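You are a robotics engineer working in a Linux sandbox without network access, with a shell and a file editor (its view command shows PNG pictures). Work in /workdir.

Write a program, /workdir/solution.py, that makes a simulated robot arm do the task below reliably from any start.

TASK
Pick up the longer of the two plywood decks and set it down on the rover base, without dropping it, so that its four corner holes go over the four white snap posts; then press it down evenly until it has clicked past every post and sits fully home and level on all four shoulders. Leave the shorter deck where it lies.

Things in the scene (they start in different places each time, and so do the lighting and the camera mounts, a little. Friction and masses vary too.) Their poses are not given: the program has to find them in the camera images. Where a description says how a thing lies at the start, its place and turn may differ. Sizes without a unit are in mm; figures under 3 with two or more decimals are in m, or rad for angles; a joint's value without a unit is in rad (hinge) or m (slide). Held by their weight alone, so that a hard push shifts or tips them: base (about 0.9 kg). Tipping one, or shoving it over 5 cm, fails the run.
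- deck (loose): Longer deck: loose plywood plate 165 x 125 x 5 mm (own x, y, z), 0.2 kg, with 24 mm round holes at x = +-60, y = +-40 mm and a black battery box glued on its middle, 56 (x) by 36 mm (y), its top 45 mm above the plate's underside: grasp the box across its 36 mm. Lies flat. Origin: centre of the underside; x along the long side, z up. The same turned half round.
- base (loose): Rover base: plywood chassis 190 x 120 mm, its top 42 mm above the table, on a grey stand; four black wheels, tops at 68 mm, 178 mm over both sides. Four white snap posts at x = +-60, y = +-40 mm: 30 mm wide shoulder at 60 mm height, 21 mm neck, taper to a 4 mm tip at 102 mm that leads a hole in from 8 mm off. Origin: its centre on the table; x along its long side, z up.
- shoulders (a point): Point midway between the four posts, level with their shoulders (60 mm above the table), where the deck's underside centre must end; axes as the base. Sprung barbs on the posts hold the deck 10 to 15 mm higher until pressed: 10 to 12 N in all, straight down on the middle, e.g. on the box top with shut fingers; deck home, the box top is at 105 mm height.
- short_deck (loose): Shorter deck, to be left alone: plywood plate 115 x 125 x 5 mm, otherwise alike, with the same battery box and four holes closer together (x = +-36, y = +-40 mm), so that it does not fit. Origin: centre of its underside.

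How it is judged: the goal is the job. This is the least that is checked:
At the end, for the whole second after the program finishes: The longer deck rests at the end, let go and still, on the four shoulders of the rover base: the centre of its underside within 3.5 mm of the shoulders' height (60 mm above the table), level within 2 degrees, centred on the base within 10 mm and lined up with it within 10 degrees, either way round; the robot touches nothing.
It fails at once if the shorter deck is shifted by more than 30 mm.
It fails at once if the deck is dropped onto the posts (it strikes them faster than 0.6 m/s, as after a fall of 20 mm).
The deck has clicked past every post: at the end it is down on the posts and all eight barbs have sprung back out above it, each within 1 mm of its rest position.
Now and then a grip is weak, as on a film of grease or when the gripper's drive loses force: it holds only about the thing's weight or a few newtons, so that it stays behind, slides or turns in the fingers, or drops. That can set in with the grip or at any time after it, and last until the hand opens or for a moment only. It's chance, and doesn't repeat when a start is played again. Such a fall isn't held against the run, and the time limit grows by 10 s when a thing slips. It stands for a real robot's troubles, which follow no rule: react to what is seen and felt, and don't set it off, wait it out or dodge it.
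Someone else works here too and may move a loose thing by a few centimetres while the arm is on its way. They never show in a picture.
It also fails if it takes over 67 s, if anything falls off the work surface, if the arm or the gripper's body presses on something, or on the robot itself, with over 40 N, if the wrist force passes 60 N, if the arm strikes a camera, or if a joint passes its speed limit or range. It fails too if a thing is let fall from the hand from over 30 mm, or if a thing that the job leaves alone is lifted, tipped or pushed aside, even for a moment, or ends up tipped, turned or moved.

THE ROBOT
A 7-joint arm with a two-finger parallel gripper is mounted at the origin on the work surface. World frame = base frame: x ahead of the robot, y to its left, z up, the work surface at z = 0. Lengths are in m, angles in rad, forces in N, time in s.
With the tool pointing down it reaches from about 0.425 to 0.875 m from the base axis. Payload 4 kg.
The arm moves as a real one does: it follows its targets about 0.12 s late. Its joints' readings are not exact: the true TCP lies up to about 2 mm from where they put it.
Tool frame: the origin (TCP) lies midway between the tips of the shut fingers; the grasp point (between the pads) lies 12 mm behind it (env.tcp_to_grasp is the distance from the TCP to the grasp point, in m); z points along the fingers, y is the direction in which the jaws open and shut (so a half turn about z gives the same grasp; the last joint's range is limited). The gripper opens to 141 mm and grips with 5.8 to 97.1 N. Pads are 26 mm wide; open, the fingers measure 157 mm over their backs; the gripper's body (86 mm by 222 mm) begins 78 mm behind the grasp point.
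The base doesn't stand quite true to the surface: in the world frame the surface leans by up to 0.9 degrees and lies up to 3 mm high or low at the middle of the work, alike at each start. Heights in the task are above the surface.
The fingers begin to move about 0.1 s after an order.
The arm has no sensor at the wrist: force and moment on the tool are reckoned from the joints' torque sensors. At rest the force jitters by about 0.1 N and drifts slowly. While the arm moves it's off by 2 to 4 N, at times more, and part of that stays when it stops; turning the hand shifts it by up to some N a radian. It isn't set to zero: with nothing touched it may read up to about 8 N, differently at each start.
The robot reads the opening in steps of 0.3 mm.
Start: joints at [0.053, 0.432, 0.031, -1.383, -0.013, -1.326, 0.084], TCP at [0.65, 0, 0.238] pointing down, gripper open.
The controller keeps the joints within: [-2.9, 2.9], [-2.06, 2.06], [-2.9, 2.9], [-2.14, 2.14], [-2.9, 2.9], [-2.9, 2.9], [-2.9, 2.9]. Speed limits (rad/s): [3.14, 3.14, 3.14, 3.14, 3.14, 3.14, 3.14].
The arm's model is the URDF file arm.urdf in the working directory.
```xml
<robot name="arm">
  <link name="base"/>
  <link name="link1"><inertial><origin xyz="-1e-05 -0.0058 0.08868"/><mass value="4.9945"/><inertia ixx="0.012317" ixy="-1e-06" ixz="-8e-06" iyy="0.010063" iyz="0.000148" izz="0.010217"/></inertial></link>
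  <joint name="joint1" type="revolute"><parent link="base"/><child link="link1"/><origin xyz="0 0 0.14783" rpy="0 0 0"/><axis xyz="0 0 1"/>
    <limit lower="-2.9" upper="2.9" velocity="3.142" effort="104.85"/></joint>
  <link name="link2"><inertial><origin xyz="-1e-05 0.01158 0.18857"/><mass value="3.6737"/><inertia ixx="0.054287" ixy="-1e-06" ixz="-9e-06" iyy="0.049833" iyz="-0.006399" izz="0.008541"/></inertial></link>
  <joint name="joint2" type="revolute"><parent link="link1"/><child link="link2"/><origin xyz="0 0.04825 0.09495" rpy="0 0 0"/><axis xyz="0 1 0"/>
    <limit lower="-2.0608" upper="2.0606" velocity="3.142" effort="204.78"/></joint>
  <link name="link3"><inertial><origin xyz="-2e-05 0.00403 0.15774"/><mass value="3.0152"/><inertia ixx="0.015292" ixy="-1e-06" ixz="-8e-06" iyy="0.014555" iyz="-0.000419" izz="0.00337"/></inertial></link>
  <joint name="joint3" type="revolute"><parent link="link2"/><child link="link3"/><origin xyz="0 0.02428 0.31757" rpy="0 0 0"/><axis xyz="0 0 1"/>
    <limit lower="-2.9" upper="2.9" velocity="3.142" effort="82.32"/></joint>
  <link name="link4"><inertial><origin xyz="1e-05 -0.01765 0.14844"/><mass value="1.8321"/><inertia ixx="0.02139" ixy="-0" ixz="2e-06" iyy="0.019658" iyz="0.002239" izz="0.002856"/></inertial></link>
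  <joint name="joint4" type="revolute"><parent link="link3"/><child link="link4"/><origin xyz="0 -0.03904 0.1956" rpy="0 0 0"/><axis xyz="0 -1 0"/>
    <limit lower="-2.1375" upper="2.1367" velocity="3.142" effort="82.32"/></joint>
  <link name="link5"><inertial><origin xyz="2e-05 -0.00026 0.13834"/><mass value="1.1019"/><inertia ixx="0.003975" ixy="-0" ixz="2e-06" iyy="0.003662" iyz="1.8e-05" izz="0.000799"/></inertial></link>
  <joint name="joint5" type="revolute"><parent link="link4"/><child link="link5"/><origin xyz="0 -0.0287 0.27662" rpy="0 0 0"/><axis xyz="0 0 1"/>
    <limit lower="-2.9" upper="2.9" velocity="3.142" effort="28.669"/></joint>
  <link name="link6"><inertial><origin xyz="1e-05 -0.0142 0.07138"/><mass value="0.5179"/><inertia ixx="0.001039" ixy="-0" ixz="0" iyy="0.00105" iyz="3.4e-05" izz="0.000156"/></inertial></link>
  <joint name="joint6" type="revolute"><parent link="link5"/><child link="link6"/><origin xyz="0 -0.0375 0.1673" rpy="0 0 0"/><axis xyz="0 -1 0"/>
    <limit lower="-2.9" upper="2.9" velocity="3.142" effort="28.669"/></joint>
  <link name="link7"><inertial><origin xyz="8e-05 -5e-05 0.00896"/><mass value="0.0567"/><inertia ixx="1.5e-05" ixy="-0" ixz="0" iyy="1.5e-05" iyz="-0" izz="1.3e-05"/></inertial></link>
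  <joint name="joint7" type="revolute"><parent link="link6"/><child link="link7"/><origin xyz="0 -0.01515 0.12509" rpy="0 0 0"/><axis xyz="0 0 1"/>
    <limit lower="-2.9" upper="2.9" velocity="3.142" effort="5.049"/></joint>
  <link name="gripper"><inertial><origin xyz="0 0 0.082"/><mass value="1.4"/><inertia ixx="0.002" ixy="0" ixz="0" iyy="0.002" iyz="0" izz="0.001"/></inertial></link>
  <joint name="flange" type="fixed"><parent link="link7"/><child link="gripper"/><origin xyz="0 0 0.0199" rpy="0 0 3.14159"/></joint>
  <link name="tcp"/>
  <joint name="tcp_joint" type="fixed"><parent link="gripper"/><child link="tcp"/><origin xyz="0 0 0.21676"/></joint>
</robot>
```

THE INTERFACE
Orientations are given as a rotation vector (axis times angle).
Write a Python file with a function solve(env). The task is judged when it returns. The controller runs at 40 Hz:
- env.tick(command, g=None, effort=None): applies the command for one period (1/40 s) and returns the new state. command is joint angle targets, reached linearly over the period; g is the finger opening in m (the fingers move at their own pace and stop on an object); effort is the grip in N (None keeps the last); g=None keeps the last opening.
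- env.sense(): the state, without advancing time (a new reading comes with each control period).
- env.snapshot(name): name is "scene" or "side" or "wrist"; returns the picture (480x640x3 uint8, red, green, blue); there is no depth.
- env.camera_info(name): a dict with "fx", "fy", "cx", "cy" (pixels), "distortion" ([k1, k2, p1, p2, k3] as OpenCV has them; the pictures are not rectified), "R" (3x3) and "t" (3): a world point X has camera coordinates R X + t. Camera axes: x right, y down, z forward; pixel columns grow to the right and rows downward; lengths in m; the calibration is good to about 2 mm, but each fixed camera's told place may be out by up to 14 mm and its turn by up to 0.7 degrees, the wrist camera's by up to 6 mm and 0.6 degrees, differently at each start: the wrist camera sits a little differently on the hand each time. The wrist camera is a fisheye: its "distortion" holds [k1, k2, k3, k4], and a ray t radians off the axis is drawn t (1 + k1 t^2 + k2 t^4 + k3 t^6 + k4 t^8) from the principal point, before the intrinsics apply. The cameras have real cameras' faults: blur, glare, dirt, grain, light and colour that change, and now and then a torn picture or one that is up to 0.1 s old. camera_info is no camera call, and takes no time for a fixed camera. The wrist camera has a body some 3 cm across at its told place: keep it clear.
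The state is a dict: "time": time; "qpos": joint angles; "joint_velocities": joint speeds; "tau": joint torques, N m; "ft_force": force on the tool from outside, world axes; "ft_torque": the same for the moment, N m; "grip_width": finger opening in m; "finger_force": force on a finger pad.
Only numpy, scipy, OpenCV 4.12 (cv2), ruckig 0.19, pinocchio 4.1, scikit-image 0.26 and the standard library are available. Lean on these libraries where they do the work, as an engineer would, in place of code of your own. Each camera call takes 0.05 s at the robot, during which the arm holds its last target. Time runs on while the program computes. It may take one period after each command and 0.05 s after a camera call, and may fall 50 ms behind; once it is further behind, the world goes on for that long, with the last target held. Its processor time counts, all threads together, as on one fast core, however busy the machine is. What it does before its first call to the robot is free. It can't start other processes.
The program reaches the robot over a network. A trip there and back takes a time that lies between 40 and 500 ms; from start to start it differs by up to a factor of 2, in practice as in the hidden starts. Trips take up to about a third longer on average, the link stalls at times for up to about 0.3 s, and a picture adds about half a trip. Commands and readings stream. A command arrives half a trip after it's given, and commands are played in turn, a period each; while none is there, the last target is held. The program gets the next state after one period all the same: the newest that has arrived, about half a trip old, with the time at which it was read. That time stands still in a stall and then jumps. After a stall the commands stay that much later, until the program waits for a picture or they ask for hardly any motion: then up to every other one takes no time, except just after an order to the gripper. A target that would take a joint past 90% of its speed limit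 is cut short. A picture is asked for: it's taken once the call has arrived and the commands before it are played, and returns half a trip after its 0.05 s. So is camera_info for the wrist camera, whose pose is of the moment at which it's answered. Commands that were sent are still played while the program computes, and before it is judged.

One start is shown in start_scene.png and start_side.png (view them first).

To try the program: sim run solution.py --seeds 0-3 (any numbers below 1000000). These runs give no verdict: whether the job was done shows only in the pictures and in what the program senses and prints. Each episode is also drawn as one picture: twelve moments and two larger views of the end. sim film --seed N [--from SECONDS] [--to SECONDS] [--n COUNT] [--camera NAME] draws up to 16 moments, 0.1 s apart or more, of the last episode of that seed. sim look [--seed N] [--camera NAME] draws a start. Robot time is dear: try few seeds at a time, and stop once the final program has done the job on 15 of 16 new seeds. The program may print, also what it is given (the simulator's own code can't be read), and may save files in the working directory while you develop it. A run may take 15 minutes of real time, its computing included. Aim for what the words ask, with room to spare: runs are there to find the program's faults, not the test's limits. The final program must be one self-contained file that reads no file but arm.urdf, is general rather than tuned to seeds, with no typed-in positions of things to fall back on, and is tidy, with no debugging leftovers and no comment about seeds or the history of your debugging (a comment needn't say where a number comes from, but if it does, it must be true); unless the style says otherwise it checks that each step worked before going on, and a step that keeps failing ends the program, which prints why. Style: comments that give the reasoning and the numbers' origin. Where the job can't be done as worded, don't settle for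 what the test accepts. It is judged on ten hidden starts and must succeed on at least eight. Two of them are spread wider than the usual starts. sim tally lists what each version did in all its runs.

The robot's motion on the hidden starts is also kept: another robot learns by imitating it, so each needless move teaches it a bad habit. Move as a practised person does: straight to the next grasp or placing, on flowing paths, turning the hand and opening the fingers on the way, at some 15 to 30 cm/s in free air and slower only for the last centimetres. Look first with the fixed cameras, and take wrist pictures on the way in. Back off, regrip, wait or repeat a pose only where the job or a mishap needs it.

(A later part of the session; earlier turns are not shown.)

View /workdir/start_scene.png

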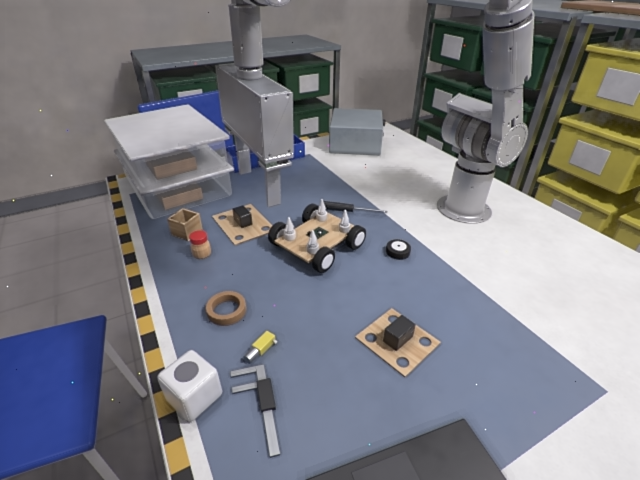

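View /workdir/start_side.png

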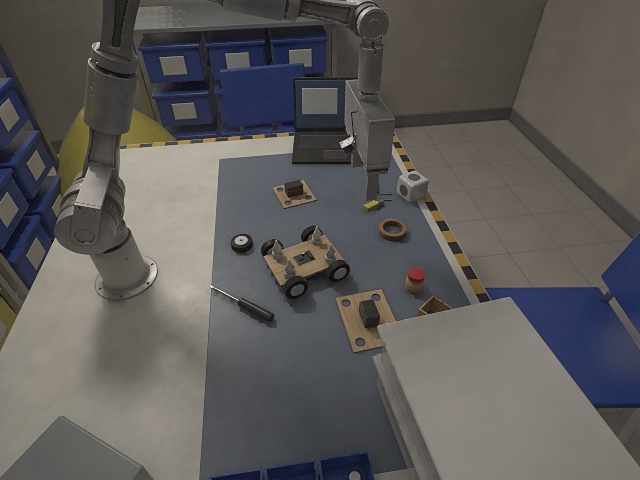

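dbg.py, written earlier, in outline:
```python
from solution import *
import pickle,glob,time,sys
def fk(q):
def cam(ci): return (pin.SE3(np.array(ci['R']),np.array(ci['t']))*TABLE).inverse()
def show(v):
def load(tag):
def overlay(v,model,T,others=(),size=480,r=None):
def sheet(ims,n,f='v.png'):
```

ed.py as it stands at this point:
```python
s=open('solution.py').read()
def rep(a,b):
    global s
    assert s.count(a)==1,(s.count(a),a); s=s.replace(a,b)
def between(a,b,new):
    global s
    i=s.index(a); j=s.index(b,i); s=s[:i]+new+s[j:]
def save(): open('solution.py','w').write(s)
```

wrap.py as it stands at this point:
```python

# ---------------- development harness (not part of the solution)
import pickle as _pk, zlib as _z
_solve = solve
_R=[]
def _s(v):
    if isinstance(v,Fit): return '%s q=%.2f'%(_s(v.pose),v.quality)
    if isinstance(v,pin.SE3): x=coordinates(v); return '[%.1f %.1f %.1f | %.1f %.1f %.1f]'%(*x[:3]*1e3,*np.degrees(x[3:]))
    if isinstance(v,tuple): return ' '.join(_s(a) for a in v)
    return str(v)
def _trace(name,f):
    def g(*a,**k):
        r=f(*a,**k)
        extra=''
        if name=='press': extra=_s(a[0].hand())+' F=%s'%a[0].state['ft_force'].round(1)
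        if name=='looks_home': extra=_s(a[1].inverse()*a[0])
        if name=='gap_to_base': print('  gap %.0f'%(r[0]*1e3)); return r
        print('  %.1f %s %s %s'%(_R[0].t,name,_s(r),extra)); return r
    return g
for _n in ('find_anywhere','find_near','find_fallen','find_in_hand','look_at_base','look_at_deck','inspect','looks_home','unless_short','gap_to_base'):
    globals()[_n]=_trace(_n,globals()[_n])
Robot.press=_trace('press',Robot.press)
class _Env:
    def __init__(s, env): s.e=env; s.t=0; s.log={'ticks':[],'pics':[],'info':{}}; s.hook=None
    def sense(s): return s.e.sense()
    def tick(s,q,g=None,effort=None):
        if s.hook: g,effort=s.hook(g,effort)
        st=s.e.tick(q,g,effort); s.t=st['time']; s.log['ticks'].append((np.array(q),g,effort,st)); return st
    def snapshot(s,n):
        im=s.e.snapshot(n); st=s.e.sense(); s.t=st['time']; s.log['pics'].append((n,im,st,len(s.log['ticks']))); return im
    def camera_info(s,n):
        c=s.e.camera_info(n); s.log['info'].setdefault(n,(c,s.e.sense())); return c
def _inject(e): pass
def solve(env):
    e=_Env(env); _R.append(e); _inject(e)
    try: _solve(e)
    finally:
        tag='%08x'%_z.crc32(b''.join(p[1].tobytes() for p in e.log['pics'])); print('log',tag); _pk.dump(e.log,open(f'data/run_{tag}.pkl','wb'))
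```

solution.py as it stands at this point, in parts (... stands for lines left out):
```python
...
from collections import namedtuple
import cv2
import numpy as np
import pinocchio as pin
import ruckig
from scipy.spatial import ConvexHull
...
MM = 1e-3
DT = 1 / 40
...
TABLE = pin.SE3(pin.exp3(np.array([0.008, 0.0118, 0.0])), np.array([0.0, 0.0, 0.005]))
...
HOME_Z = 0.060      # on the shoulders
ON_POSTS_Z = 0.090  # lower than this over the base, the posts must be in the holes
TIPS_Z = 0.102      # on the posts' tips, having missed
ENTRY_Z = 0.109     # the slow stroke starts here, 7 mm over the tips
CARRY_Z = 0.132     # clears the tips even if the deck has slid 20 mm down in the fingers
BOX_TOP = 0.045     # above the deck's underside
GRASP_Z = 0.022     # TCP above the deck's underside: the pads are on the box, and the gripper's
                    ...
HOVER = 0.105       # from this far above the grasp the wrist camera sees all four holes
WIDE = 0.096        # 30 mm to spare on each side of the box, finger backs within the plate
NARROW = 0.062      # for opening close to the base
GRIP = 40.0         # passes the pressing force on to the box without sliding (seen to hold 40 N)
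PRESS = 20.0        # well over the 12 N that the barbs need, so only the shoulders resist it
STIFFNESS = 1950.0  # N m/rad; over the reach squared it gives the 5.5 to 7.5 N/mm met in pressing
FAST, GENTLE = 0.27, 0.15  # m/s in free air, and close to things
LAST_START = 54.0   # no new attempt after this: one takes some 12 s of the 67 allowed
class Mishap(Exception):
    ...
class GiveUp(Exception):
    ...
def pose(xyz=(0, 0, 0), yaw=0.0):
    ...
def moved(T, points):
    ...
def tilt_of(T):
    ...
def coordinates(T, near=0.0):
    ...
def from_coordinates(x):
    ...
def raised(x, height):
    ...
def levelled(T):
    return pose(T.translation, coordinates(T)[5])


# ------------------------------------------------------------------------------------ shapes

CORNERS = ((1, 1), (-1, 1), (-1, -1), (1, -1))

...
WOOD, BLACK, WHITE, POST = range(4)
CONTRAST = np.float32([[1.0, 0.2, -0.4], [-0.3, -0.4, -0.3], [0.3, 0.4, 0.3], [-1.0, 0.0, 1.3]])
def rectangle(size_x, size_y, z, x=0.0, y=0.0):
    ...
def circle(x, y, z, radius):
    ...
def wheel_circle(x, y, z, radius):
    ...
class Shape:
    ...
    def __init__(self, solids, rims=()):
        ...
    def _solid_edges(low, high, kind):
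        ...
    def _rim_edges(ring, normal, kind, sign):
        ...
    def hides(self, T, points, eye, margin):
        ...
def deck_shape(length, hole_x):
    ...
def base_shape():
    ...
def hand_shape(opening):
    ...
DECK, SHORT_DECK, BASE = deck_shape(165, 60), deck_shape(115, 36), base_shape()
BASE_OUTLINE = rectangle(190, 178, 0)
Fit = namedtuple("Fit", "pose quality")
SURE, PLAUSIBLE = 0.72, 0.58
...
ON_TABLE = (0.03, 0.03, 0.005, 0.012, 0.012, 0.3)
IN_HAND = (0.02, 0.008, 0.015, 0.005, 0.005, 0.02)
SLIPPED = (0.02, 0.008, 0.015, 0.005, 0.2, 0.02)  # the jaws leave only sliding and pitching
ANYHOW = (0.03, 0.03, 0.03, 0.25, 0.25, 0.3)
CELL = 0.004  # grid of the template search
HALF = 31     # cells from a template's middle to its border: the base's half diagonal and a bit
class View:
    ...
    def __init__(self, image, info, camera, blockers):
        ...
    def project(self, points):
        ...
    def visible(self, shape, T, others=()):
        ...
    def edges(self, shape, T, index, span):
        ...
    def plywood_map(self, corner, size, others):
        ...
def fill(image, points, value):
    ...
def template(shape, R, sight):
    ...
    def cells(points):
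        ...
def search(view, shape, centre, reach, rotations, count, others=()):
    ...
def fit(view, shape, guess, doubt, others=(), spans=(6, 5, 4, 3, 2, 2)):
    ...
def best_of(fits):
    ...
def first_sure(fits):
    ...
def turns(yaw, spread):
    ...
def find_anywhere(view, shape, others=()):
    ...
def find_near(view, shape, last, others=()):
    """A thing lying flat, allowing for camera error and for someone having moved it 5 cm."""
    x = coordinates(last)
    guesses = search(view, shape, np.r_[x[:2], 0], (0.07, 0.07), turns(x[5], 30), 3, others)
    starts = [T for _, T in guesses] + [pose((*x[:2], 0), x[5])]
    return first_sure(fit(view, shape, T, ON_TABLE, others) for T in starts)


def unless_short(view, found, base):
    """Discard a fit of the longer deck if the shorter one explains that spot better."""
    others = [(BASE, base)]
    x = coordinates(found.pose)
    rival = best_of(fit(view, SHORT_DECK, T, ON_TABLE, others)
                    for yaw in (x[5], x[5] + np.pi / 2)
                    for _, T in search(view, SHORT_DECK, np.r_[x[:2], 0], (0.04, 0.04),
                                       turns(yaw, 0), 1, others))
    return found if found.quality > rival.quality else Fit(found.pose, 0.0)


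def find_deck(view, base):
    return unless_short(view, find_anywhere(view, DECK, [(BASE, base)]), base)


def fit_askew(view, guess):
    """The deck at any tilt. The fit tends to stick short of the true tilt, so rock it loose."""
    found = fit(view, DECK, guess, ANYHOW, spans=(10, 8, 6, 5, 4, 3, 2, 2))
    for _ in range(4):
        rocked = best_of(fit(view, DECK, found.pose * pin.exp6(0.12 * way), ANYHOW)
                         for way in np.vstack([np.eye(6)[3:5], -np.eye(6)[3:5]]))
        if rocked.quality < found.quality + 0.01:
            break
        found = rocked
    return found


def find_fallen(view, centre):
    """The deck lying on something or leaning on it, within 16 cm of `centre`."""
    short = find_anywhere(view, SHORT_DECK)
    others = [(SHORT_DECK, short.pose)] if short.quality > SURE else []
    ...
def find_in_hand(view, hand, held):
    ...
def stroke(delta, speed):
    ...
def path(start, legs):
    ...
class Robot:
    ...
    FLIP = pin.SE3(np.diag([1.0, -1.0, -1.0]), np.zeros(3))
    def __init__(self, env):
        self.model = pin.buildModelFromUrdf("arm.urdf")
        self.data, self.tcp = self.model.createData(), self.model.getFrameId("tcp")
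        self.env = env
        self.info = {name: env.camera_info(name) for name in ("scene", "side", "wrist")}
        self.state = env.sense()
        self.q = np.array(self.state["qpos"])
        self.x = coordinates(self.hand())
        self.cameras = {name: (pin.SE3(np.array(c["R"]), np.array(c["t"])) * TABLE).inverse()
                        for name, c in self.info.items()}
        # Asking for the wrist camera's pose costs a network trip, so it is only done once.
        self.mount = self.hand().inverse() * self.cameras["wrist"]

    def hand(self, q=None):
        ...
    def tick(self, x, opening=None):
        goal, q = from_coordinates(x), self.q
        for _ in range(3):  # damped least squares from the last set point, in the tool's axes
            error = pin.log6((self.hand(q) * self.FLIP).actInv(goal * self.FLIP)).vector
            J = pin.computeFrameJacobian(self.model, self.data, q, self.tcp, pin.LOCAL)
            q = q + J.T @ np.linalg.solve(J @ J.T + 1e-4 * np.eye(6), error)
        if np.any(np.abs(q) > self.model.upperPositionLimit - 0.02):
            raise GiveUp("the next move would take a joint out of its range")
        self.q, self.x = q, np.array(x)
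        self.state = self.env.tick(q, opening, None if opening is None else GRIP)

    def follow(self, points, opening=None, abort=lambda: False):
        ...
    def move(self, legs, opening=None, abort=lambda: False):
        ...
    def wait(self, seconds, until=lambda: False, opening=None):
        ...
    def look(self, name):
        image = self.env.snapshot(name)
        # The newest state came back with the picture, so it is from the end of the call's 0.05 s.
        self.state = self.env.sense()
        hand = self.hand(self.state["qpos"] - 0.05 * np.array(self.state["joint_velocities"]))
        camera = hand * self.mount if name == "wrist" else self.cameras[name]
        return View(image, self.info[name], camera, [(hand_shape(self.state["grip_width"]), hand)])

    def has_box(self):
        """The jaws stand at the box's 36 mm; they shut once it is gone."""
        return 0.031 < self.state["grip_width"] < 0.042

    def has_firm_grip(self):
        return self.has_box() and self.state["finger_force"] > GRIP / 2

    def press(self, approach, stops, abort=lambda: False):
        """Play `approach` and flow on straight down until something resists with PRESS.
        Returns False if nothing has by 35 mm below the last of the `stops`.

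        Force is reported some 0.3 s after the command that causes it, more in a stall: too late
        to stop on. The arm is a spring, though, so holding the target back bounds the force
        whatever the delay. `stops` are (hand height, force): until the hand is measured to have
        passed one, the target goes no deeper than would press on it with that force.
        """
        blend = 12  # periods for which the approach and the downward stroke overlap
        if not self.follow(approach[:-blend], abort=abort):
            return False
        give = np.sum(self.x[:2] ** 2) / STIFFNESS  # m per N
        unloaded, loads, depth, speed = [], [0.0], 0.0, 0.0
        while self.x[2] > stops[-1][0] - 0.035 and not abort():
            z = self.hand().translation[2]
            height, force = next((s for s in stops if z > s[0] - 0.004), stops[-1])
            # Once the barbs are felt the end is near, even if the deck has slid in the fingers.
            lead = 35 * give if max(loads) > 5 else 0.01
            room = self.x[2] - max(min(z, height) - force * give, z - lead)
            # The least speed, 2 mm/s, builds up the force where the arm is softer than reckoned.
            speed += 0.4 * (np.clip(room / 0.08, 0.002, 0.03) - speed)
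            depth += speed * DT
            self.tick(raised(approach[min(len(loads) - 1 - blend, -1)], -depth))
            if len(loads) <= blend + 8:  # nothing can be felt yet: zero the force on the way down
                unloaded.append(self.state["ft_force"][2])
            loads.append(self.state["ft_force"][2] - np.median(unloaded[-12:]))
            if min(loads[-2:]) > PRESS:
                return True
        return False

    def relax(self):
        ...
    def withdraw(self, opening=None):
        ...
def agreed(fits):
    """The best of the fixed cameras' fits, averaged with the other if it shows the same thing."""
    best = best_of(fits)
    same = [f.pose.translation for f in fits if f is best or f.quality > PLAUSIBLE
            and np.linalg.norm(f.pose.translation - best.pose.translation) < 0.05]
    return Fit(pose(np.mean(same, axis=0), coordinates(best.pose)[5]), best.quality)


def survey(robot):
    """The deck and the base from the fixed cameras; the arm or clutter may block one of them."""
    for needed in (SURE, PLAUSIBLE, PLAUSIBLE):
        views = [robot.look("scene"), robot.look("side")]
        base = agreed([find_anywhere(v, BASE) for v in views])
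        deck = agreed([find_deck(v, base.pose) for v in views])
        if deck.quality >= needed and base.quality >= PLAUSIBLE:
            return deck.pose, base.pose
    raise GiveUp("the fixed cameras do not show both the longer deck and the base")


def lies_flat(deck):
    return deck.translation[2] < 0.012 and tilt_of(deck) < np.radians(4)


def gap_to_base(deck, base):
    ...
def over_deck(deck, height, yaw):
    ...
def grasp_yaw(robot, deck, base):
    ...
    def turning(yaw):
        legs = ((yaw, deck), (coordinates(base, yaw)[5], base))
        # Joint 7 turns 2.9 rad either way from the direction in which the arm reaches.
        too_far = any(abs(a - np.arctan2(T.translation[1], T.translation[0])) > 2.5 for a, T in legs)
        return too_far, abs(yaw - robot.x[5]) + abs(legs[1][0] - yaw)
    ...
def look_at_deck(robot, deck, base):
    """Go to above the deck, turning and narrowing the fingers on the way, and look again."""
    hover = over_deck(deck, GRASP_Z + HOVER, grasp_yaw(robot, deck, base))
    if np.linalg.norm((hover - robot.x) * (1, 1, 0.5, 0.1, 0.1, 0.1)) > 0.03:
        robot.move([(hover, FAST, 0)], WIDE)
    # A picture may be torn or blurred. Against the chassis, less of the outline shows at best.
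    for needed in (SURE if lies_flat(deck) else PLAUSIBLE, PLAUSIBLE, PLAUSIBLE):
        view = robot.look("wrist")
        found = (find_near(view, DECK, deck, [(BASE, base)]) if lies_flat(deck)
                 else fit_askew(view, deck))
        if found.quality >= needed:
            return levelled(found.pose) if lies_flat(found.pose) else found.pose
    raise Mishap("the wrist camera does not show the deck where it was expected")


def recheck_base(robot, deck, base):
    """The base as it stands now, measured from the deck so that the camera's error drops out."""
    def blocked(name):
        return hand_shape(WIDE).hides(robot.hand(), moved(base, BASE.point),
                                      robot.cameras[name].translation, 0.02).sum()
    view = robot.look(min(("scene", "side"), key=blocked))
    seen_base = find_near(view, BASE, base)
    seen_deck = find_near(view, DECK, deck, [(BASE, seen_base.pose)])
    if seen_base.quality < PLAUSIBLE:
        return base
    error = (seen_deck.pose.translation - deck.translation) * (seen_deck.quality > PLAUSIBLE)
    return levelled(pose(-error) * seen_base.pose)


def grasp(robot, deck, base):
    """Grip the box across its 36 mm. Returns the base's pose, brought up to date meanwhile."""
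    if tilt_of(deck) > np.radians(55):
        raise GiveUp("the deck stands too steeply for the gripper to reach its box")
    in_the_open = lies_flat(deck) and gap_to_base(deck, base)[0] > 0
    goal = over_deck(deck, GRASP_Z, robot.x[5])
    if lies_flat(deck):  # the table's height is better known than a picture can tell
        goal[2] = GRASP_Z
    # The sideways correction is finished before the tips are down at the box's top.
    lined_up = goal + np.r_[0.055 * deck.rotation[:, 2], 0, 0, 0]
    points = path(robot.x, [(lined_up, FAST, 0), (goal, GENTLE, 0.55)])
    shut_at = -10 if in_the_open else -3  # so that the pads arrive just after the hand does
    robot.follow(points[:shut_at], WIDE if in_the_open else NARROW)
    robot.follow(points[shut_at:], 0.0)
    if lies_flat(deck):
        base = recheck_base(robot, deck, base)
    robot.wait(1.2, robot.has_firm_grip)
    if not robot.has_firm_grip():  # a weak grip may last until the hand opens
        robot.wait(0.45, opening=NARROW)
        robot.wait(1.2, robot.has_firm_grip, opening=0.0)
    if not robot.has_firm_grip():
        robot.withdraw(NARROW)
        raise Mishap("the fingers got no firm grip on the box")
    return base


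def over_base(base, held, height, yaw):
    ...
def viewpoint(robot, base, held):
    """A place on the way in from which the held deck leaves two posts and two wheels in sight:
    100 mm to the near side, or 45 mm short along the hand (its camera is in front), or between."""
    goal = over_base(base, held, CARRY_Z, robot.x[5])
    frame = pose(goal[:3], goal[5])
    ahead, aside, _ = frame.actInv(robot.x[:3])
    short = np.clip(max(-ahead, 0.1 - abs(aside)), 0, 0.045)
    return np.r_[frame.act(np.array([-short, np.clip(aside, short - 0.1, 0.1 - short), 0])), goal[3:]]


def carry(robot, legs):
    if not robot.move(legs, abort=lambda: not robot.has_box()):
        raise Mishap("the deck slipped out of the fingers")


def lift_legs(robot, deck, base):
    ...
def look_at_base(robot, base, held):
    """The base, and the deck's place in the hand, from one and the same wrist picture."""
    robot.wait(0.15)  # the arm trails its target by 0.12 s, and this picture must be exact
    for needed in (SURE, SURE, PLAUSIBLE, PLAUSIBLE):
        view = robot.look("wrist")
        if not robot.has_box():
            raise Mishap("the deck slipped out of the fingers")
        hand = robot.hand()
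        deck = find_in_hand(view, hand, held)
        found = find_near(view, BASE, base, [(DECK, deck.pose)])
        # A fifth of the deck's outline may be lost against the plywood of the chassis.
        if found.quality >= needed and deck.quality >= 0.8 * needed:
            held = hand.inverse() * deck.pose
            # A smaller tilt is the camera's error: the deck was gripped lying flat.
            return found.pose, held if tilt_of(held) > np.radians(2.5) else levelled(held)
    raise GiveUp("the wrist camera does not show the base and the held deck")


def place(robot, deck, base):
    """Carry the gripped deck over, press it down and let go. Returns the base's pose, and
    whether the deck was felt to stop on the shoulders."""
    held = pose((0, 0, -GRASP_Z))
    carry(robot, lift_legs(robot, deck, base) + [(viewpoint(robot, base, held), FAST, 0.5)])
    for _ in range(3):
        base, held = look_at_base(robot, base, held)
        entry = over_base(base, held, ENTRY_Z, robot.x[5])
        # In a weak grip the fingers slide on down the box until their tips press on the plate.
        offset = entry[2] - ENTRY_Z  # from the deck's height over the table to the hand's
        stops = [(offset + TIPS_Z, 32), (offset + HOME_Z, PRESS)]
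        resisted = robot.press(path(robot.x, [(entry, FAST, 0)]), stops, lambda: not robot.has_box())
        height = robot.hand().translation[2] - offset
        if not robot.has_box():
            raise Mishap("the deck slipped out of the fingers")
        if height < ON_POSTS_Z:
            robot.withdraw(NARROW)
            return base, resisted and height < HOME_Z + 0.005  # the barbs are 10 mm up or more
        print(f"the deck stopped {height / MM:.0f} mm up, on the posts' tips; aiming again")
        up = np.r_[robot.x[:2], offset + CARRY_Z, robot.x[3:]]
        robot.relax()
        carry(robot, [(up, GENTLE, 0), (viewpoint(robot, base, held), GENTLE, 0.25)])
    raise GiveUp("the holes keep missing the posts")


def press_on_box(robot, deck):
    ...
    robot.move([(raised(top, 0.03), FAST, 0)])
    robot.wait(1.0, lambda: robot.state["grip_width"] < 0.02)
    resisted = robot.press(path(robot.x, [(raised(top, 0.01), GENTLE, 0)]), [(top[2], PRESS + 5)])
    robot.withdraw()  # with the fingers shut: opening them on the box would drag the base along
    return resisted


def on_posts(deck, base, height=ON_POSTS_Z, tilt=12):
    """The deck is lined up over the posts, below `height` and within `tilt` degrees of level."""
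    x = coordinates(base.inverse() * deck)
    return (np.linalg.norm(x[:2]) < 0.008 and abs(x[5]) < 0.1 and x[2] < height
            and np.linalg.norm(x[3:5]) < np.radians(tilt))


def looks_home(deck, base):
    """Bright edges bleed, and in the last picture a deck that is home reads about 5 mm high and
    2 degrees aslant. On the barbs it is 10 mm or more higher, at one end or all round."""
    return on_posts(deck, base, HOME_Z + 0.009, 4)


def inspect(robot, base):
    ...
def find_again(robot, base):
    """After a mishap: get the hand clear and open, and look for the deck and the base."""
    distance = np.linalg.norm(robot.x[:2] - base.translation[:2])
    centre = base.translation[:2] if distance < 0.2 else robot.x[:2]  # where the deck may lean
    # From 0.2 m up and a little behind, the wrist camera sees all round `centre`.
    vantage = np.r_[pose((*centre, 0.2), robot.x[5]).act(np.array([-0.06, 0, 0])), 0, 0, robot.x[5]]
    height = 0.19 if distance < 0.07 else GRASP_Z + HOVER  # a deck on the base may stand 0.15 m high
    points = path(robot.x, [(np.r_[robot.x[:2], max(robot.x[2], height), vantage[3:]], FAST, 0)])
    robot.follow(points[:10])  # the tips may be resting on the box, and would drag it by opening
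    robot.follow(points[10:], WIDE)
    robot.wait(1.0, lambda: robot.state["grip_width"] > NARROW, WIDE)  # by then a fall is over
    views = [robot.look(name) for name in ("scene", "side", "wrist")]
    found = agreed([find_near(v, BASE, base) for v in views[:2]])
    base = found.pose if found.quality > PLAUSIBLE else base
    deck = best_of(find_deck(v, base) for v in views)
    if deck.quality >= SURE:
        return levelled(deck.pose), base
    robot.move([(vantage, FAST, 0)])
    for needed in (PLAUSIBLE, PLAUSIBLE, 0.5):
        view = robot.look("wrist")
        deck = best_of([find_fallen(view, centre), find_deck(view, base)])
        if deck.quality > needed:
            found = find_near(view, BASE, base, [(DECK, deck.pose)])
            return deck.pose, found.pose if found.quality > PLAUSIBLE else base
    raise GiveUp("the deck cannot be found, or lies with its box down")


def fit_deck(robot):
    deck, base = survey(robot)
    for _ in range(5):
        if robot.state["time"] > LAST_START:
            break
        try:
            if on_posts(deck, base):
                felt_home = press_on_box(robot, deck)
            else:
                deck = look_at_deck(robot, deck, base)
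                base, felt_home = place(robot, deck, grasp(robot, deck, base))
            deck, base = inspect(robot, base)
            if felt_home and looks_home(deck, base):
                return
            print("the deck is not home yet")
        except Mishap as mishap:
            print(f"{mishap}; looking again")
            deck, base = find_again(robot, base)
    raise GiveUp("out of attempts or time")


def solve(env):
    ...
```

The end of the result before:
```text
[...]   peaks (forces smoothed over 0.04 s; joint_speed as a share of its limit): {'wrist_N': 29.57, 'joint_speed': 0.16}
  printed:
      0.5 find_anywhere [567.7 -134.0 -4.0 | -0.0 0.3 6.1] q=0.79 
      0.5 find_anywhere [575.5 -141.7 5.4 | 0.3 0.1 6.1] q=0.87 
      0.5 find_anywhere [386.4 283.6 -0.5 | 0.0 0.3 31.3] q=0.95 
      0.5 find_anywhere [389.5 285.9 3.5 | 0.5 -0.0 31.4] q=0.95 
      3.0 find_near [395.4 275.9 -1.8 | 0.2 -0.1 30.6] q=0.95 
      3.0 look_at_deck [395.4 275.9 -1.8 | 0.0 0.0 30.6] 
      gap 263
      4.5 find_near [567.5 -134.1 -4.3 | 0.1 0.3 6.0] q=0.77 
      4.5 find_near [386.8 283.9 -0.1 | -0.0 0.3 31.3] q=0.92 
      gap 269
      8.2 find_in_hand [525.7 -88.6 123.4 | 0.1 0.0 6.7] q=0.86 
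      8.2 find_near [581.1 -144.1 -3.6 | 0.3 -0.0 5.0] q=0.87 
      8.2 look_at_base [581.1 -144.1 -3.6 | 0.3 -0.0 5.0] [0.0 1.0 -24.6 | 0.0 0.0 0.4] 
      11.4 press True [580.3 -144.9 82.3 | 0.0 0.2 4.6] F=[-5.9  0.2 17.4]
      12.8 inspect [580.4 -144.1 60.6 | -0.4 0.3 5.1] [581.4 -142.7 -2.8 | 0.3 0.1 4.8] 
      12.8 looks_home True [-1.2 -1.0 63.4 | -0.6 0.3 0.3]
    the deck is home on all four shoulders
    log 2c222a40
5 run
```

```bash
cd /workdir; wc -l solution.py; grep -E "^(def|class) " solution.py | cut -d'(' -f1 | sort | uniq -d; cat > t15.py <<'E'
from dbg import *
L,V=load('afcaefce')
class Env:
    def __init__(s): s.st=L['info']['wrist'][1]
    def camera_info(s,n): return L['info'][n][0]
    def sense(s): return s.st
    def tick(s,q,g,e): return s.st
for az in (0,.8,-.8):
  for z in (.022,.08,.127,.154,.2):
    r=Robot(Env())
    try:
        r.move([(np.array([.5*np.cos(az),.5*np.sin(az),z,0,0,0]),.27,0),(np.array([.25*np.cos(az),.25*np.sin(az),z,0,0,0]),.1,0)])
    except GiveUp: pass
    print(az,z,np.hypot(*r.x[:2]).round(3),r.q.round(2))
T=L['ticks']; P=np.array([fk(t[3]['qpos']).translation for t in T]); t=np.array([x[3]['time'] for x in T])
tt=np.arange(t[0],t[-1],.15); Q=np.array([np.interp(tt,t,c) for c in P.T]).T
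for a,p,v in zip(tt[1:],Q[1:],np.linalg.norm(np.diff(Q,axis=0),axis=1)/.15): print('%5.2f'%a,(p*1e3).round(),'#'*int(v*150))
k=np.argmax([x[3]['ft_force'][2] for x in T]); print(T[k-25][3]['ft_force'],T[k-25][3]['ft_torque'],T[k][3]['ft_force'],T[k][3]['ft_torque'])
E
python t15.py
```

```text
880 solution.py
0 0.022 0.445 [ 0.14  0.34 -0.05 -2.12  0.04 -0.7   0.07]
0 0.08 0.423 [ 0.15  0.21 -0.06 -2.11  0.03 -0.83  0.08]
0 0.127 0.398 [ 0.16  0.1  -0.06 -2.11  0.02 -0.94  0.1 ]
0 0.154 0.38 [ 0.17  0.03 -0.06 -2.11  0.01 -1.01  0.11]
0 0.2 0.343 [ 0.18 -0.1  -0.05 -2.11  0.   -1.14  0.13]
0.8 0.022 0.463 [ 0.78  0.32  0.13 -2.11 -0.04 -0.71  0.94]
0.8 0.08 0.443 [ 0.75  0.2   0.16 -2.11 -0.02 -0.84  0.93]
0.8 0.127 0.418 [ 0.73  0.09  0.18 -2.11 -0.   -0.95  0.91]
0.8 0.154 0.398 [ 0.72  0.01  0.18 -2.12  0.01 -1.01  0.9 ]
0.8 0.2 0.36 [ 0.71 -0.11  0.19 -2.12  0.04 -1.14  0.88]
-0.8 0.022 0.433 [-0.53  0.36 -0.19 -2.12  0.1  -0.69 -0.79]
-0.8 0.08 0.408 [-0.47  0.22 -0.24 -2.12  0.07 -0.82 -0.75]
-0.8 0.127 0.383 [-0.42  0.11 -0.26 -2.11  0.03 -0.94 -0.7 ]
-0.8 0.154 0.365 [-0.4   0.03 -0.27 -2.11  0.01 -1.01 -0.67]
-0.8 0.2 0.328 [-0.36 -0.11 -0.26 -2.12 -0.03 -1.15 -0.61]
 0.86 [647.   6. 241.] 
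 1.01 [647.   8. 241.] #
 1.16 [646.  10. 240.] ###
 1.31 [635.  19. 233.] ################
 1.46 [617.  46. 220.] ###################################
 1.61 [594.  76. 205.] ########################################
 1.76 [570. 108. 190.] ##########################################
 1.91 [548. 136. 175.] ######################################
 2.06 [524. 165. 160.] ########################################
 2.21 [503. 191. 146.] ####################################
 2.36 [488. 209. 137.] ########################
 2.51 [483. 214. 135.] #######
 2.66 [482. 215. 133.] ##
 2.81 [481. 215. 132.] #
 2.96 [480. 215. 131.] #
 3.11 [481. 215. 127.] ###
 3.26 [483. 216. 116.] ###########
 3.41 [486. 216.  98.] ##################
 3.56 [488. 218.  76.] ######################
 3.71 [489. 218.  53.] ######################
 3.86 [489. 218.  35.] ##################
 4.01 [489. 219.  26.] ########
 4.16 [489. 219.  25.] #
 4.31 [489. 219.  24.] #
 4.46 [489. 219.  22.] #
 4.61 [489. 219.  22.] 
 4.76 [489. 219.  22.] 
 4.91 [488. 219.  23.] 
 5.06 [484. 218.  36.] #############
 5.21 [488. 219.  64.] ###########################
 5.36 [488. 219.  95.] ###############################
 5.51 [489. 219. 125.] #############################
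 5.66 [490. 216. 144.] ###################
 5.81 [495. 204. 151.] ##############
 5.96 [504. 184. 151.] #####################
 6.11 [515. 157. 151.] ############################
 6.26 [526. 129. 151.] ##############################
 6.41 [539. 102. 150.] ##############################
 6.56 [551.  75. 149.] ############################
 6.71 [559.  52. 148.] ########################
 6.86 [563.  43. 148.] ##########
 7.01 [564.  42. 147.] #
 7.16 [564.  45. 147.] ###
 7.31 [564.  47. 146.] ##
 7.46 [564.  47. 146.] 
 7.61 [565.  44. 145.] ##
 7.76 [569.  36. 143.] #########
 7.91 [578.  19. 138.] ###################
 8.06 [589.   1. 133.] #####################
 8.21 [596. -13. 127.] ################
 8.36 [597. -16. 123.] #####
 8.51 [600. -12. 120.] #####
 8.66 [599. -13. 116.] ###
 8.81 [598. -12. 114.] ##
 8.96 [598. -13. 111.] ###
 9.11 [598. -14. 106.] ####
 9.26 [598. -16. 102.] ####
 9.41 [598. -17.  98.] ####
 9.56 [599. -17.  94.] ###
 9.71 [598. -17.  90.] ###
 9.86 [598. -16.  88.] ##
10.01 [597. -14.  84.] ####
10.16 [596. -13.  83.] ##
10.31 [596. -13.  82.] 
10.46 [597. -13.  82.] 
10.61 [597. -12.  81.] #
10.76 [596.  -7.  80.] #####
10.91 [593. -10.  88.] ########
11.06 [596. -11. 108.] ####################
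11.21 [598. -11. 130.] ######################
11.36 [598. -13. 146.] ################
[-1.9659 -2.3306  0.0164] [-0.6101 -0.006  -0.1281] [-12.0036  -0.5872  30.6638] [ 0.9421  1.9403 -0.0725]
```

```bash
cd /workdir; python - <<'E'
from ed import *
between("        goal, q = from_coordinates(x)","        if np.any(np.abs(q)",'''        goal, q = from_coordinates(x) * self.FLIP, self.q
        # The spare freedom swivels the elbow (joint 3) when reaching close in. By the arm's model,
        # -0.4 rad there keeps joint 4 within its range down to a reach of 0.42 m at the table.
        swivel = self.start_swivel - 0.1 * np.logaddexp(0, (0.5 - np.hypot(x[0], x[1])) / 0.02)
        for _ in range(3):  # damped least squares from the last set point, in the tool's axes
            error = pin.log6((self.hand(q) * self.FLIP).actInv(goal)).vector
            J = pin.computeFrameJacobian(self.model, self.data, q, self.tcp, pin.LOCAL)
            wish = np.eye(7)[2] * np.clip(0.2 * (swivel - q[2]), -0.01, 0.01)
            q = q + wish + J.T @ np.linalg.solve(J @ J.T + 1e-4 * np.eye(6), error - J @ wish)
''')
rep('''        self.x = coordinates(self.hand())
''','''        self.start_swivel = self.q[2]
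        self.x = coordinates(self.hand())
''')
rep('''    return pose(T.translation, coordinates(T)[5])
''','''    return pose(T.translation, coordinates(T)[5])


def on_table(T):
    """For a thing known to lie on the table, whose height and tilt a picture tells less well."""
    return pose((*T.translation[:2], 0), coordinates(T)[5])
''')
rep("    starts = [T for _, T in guesses] + [pose((*x[:2], 0), x[5])]","    starts = [T for _, T in guesses] + [on_table(last)]")
between("def unless_short(","def fit_askew",'''def find_deck(view, base):
    """The longer deck lying flat. Where the shorter one, partly hidden, can pass for it, the
    shorter one's own outlines fit better still, and the find is discarded."""
    others = [(BASE, base)]
    found = find_anywhere(view, DECK, others)
    x = coordinates(found.pose)
    rival = best_of(fit(view, SHORT_DECK, T, ON_TABLE, others)
                    for yaw in (x[5], x[5] + np.pi / 2)
                    for _, T in search(view, SHORT_DECK, np.r_[x[:2], 0], (0.04, 0.04),
                                       turns(yaw, 0), 1, others))
    genuine = found.quality > rival.quality and x[2] < 0.025
    return Fit(on_table(found.pose), found.quality if genuine else 0.0)


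''')
rep("Fit(pose(np.mean(same, axis=0), coordinates(best.pose)[5]), best.quality)","Fit(on_table(pin.SE3(best.pose.rotation, np.mean(same, axis=0))), best.quality)")
rep("            return levelled(found.pose) if lies_flat(found.pose) else found.pose","            return on_table(found.pose) if lies_flat(found.pose) else found.pose")
rep("deck.translation[2] < 0.012 and","deck.translation[2] < 0.015 and")
rep("    return levelled(pose(-error) * seen_base.pose)","    return on_table(pose(-error) * seen_base.pose)")
rep('''    if lies_flat(deck):  # the table's height is better known than a picture can tell
        goal[2] = GRASP_Z
''','')
rep("        return levelled(deck.pose), base","        return deck.pose, base")
between("def on_posts(","def looks_home",'''def on_posts(deck, base, height=ON_POSTS_Z, tilt=12):
    """The deck is over the base, below `height` and within `tilt` degrees of level. It can only
    be so with the posts in its holes; the sideways limits are loose enough for any camera."""
    x = coordinates(base.inverse() * deck)
    return (np.linalg.norm(x[:2]) < 0.025 and abs(x[5]) < 0.25 and x[2] < height
            and np.linalg.norm(x[3:5]) < np.radians(tilt))


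''')
between("            if on_posts(deck, base):","            deck, base = inspect",'''            if not on_posts(deck, base):
                deck = look_at_deck(robot, deck, base)
            if on_posts(deck, base):  # never lift it again: barbs that hold would take the base
                felt_home = press_on_box(robot, deck)
            else:
                base, felt_home = place(robot, deck, grasp(robot, deck, base))
''')
rep('''        too_far = any(abs(a - np.arctan2(T.translation[1], T.translation[0])) > 2.5 for a, T in legs)
''','''        too_far = any(abs(turn - np.arctan2(*T.translation[1::-1])) > 2.4 for turn, T in legs)
''')
rep('''    return np.r_[frame.act(np.array([-short, np.clip(aside, short - 0.1, 0.1 - short), 0])), goal[3:]]''','''    aside = np.clip(aside, short - 0.1, 0.1 - short)
    return np.r_[frame.act(np.array([-short, aside, 0])), goal[3:]]''')
rep('''        # In a weak grip the fingers slide on down the box until their tips press on the plate.
        offset''','''        offset''')
rep('''        resisted = robot.press(path(robot.x, [(entry, FAST, 0)]), stops, lambda: not robot.has_box())
''','''        # In a weak grip the fingers slide on down the box until their tips press on the plate.
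        resisted = robot.press(path(robot.x, [(entry, FAST, 0)]), stops, robot.lost_box)
''')
rep("robot.move(legs, abort=lambda: not robot.has_box())","robot.move(legs, abort=robot.lost_box)")
import ed
ed.s=ed.s.replace("if not robot.has_box():","if robot.lost_box():")
between("    def has_box(self):","    def press(",'''    def lost_box(self):
        """The jaws do not stand at the box's 36 mm; they shut once it is gone."""
        return not 0.031 < self.state["grip_width"] < 0.042

    def has_firm_grip(self):
        return not self.lost_box() and self.state["finger_force"] > GRIP / 2

''')
rep('''    height = 0.19 if distance < 0.07 else GRASP_Z + HOVER  # a deck on the base may stand 0.15 m high
''','''    height = 0.19 if distance < 0.07 else GRASP_Z + HOVER  # on the tips, the box is 0.15 m up
''')
rep('''            # A smaller tilt is the camera's error: the deck was gripped lying flat.''','''            # A smaller tilt is the camera's error: the deck was gripped squarely.''')
rep("# The sideways correction is finished before the tips are down at the box's top.","# The sideways correction is all but done before the tips are down at the box's top.")
save()
E
sed -i "s/'unless_short',/'find_deck',/; s/'find_anywhere',//" wrap.py; python t15.py | head -15; awk 'length>100{print FILENAME": "FNR}' solution.py; sed -n 1,125p solution.py
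cat > t16.py <<'E'
from dbg import *
# dry run of the paths over a wider spread of starts than any seen, for joint range and speed
L,V=load('afcaefce'); rng=np.random.default_rng(0); bad=0; top=0
class Env:
    def __init__(s): s.st=L['info']['wrist'][1]; s.Q=[]
    def camera_info(s,n): return L['info'][n][0]
    def sense(s): return s.st
    def tick(s,q,g,e): s.Q.append(q); return s.st
for i in range(300):
    r,a=rng.uniform(.43,.75),rng.choice([-1,1])*rng.uniform(.3,1.0)
    d=pose((r*np.cos(a),r*np.sin(a),0),rng.uniform(-1.6,1.6)); b=pose((rng.uniform(.44,.72),rng.uniform(-.18,.18),0),rng.uniform(-.7,.7))
    if gap_to_base(d,b)[0]<-.02: continue
    e=Env(); R=Robot(e); held=pose((0,0,-GRASP_Z))
    try:
        R.move([(over_deck(d,.127,grasp_yaw(R,d,b)),FAST,0)]); R.move([(over_deck(d,GRASP_Z,R.x[5]),GENTLE,0)])
        R.move(lift_legs(R,d,b)+[(viewpoint(R,b,held),FAST,.5)]); R.move([(over_base(b,held,.109,R.x[5]),FAST,0),(over_base(b,held,.055,R.x[5]),.03,.3)])
        err=np.linalg.norm(R.hand(R.q).translation-R.x[:3]); assert err<1e-4,err
    except GiveUp: bad+=1; print('range',show(d),show(b),(R.x[:3]*1e3).round(),np.hypot(*R.x[:2]).round(3),R.q.round(2))
    top=max(top,np.abs(np.diff(e.Q,axis=0)).max()*40)
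print(bad,top)
E
python t16.py
```

```text
0 0.022 0.423 [ 0.37  0.37 -0.31 -2.11  0.19 -0.69 -0.07]
0 0.08 0.39 [ 0.54  0.25 -0.48 -2.11  0.17 -0.82 -0.04]
0 0.127 0.358 [ 0.75  0.13 -0.64 -2.11  0.11 -0.94  0.04]
0 0.154 0.335 [ 0.92  0.04 -0.75 -2.12  0.04 -1.01  0.14]
0 0.2 0.303 [ 1.14 -0.2  -0.78 -2.12 -0.14 -1.18  0.42]
0.8 0.022 0.425 [ 1.16  0.36 -0.3  -2.11  0.19 -0.69  0.73]
0.8 0.08 0.393 [ 1.33  0.24 -0.47 -2.12  0.16 -0.82  0.76]
0.8 0.127 0.36 [ 1.53  0.12 -0.63 -2.11  0.1  -0.94  0.84]
0.8 0.154 0.34 [ 1.69  0.03 -0.73 -2.11  0.04 -1.01  0.94]
0.8 0.2 0.308 [ 1.9  -0.2  -0.76 -2.11 -0.13 -1.18  1.2 ]
-0.8 0.022 0.423 [-0.42  0.37 -0.31 -2.11  0.18 -0.69 -0.85]
-0.8 0.08 0.39 [-0.25  0.25 -0.48 -2.11  0.16 -0.82 -0.82]
-0.8 0.127 0.358 [-0.04  0.14 -0.64 -2.11  0.1  -0.94 -0.74]
-0.8 0.154 0.335 [ 0.13  0.04 -0.75 -2.12  0.03 -1.01 -0.64]
-0.8 0.2 0.303 [ 0.36 -0.19 -0.79 -2.12 -0.15 -1.18 -0.36]
"""Snap the longer plywood deck onto the four posts of the rover base.

The fixed cameras find the deck and the base to a centimetre or two. One wrist picture on the
way to the deck corrects the grasp. A second, on the way to the base, shows the held deck and
the base together, so that the wrist camera's mounting error drops out of the placing. The deck
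is pressed home in the same downward stroke, still held by its box in the middle, and a last
picture checks the result. After a mishap the program looks where the deck is and goes on from
there.

Things are located by a template search for their plywood face, then a fit of their outlines.
Shapes are written in mm, from the task's description unless noted; all else is in m, rad, N, s.
"""
from collections import namedtuple

import cv2
import numpy as np
import pinocchio as pin
import ruckig
from scipy.spatial import ConvexHull

cv2.setNumThreads(1)  # the time of all threads is charged, so more of them gain nothing

MM = 1e-3
DT = 1 / 40

# All poses are in the table's frame. The table leans alike at each start; the lean was measured
# from the heights at which the press met the shoulders (the fixed cameras agree to 0.1 degree),
# and the height from touching the seated box. Left out, it would tilt a deck that is turned
# by 90 degrees some 1.2 degrees against the shoulders, and load one side only.
TABLE = pin.SE3(pin.exp3(np.array([0.008, 0.0118, 0.0])), np.array([0.0, 0.0, 0.005]))

# Heights of the deck's underside above the table.
HOME_Z = 0.060      # on the shoulders
ON_POSTS_Z = 0.090  # lower than this over the base, the posts must be in the holes
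TIPS_Z = 0.102      # on the posts' tips, having missed
ENTRY_Z = 0.109     # the slow stroke starts here, 7 mm over the tips
CARRY_Z = 0.132     # clears the tips even if the deck has slid 20 mm down in the fingers
BOX_TOP = 0.045     # above the deck's underside

GRASP_Z = 0.022     # TCP above the deck's underside: the pads are on the box, and the gripper's
                    # body (90 mm higher) passes 10 mm over the posts if the base is close by
HOVER = 0.105       # from this far above the grasp the wrist camera sees all four holes
WIDE = 0.096        # 30 mm to spare on each side of the box, finger backs within the plate
NARROW = 0.062      # for opening close to the base
GRIP = 40.0         # passes the pressing force on to the box without sliding (seen to hold 40 N)
PRESS = 20.0        # well over the 12 N that the barbs need, so only the shoulders resist it
STIFFNESS = 1950.0  # N m/rad; over the reach squared it gives the 5.5 to 7.5 N/mm met in pressing
FAST, GENTLE = 0.27, 0.15  # m/s in free air, and close to things
LAST_START = 54.0   # no new attempt after this: one takes some 12 s of the 67 allowed


class Mishap(Exception):
    """A step did not work; the hand is empty, and it is worth looking and trying again."""


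class GiveUp(Exception):
    """A step keeps failing."""


# ---------------------------------------------------------------------------------- geometry

def pose(xyz=(0, 0, 0), yaw=0.0):
    return pin.SE3(pin.rpy.rpyToMatrix(0.0, 0.0, yaw), np.array(xyz, float))


def moved(T, points):
    return points @ T.rotation.T + T.translation


def tilt_of(T):
    return np.arccos(min(T.rotation[2, 2], 1.0))


def coordinates(T, near=0.0):
    """(x, y, z, lean about x, lean about y, yaw) of a z-up pose that is the same turned half
    round, with the yaw closest to `near`. Paths are straight lines in these six numbers."""
    lean = np.cross((0, 0, 1), T.rotation[:, 2]) / np.sinc(tilt_of(T) / np.pi)
    flat = pin.exp3(-lean) @ T.rotation
    yaw = np.arctan2(flat[1, 0], flat[0, 0])
    return np.r_[T.translation, lean[:2], near + (yaw - near + np.pi / 2) % np.pi - np.pi / 2]


def from_coordinates(x):
    return pin.SE3(pin.exp3(np.r_[x[3:5], 0]) @ pose(yaw=x[5]).rotation, np.array(x[:3]))


def raised(x, height):
    return x + (0, 0, height, 0, 0, 0)


def levelled(T):
    return pose(T.translation, coordinates(T)[5])


def on_table(T):
    """For a thing known to lie on the table, whose height and tilt a picture tells less well."""
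    return pose((*T.translation[:2], 0), coordinates(T)[5])


# ------------------------------------------------------------------------------------ shapes

CORNERS = ((1, 1), (-1, 1), (-1, -1), (1, -1))

# Kinds of outline, and for each the mix of red, green and blue that falls on crossing it
# outwards: plywood is bright and warm, black is dark, a post is bluer than the plywood round it.
WOOD, BLACK, WHITE, POST = range(4)
CONTRAST = np.float32([[1.0, 0.2, -0.4], [-0.3, -0.4, -0.3], [0.3, 0.4, 0.3], [-1.0, 0.0, 1.3]])


def rectangle(size_x, size_y, z, x=0.0, y=0.0):
    return MM * np.array([[x + a * size_x / 2, y + b * size_y / 2, z] for a, b in CORNERS])


def circle(x, y, z, radius):
    angle = np.arange(16) * np.pi / 8
    return MM * np.c_[x + radius * np.cos(angle), y + radius * np.sin(angle), np.full(16, z)]


def wheel_circle(x, y, z, radius):
    return circle(x, z, y, radius)[:, [0, 2, 1]]


class Shape:
    """Convex solids, which hide what is behind them, and sample points on their edges.

range [409.4 143.3 0.0 | 0.0 0.0 -87.4] [600.5 103.5 0.0 | 0.0 0.0 -34.5] [396. 143.  22.] 0.421 [ 0.73  0.37 -0.34 -2.11  0.21 -0.69  1.78]
range [321.1 423.4 0.0 | 0.0 0.0 76.2] [600.7 -140.3 0.0 | 0.0 0.0 -19.3] [616. -96. 142.] 0.624 [-0.11  0.46  0.03 -1.57 -0.01 -1.12 -2.88]
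2 1.9138411622246476
```

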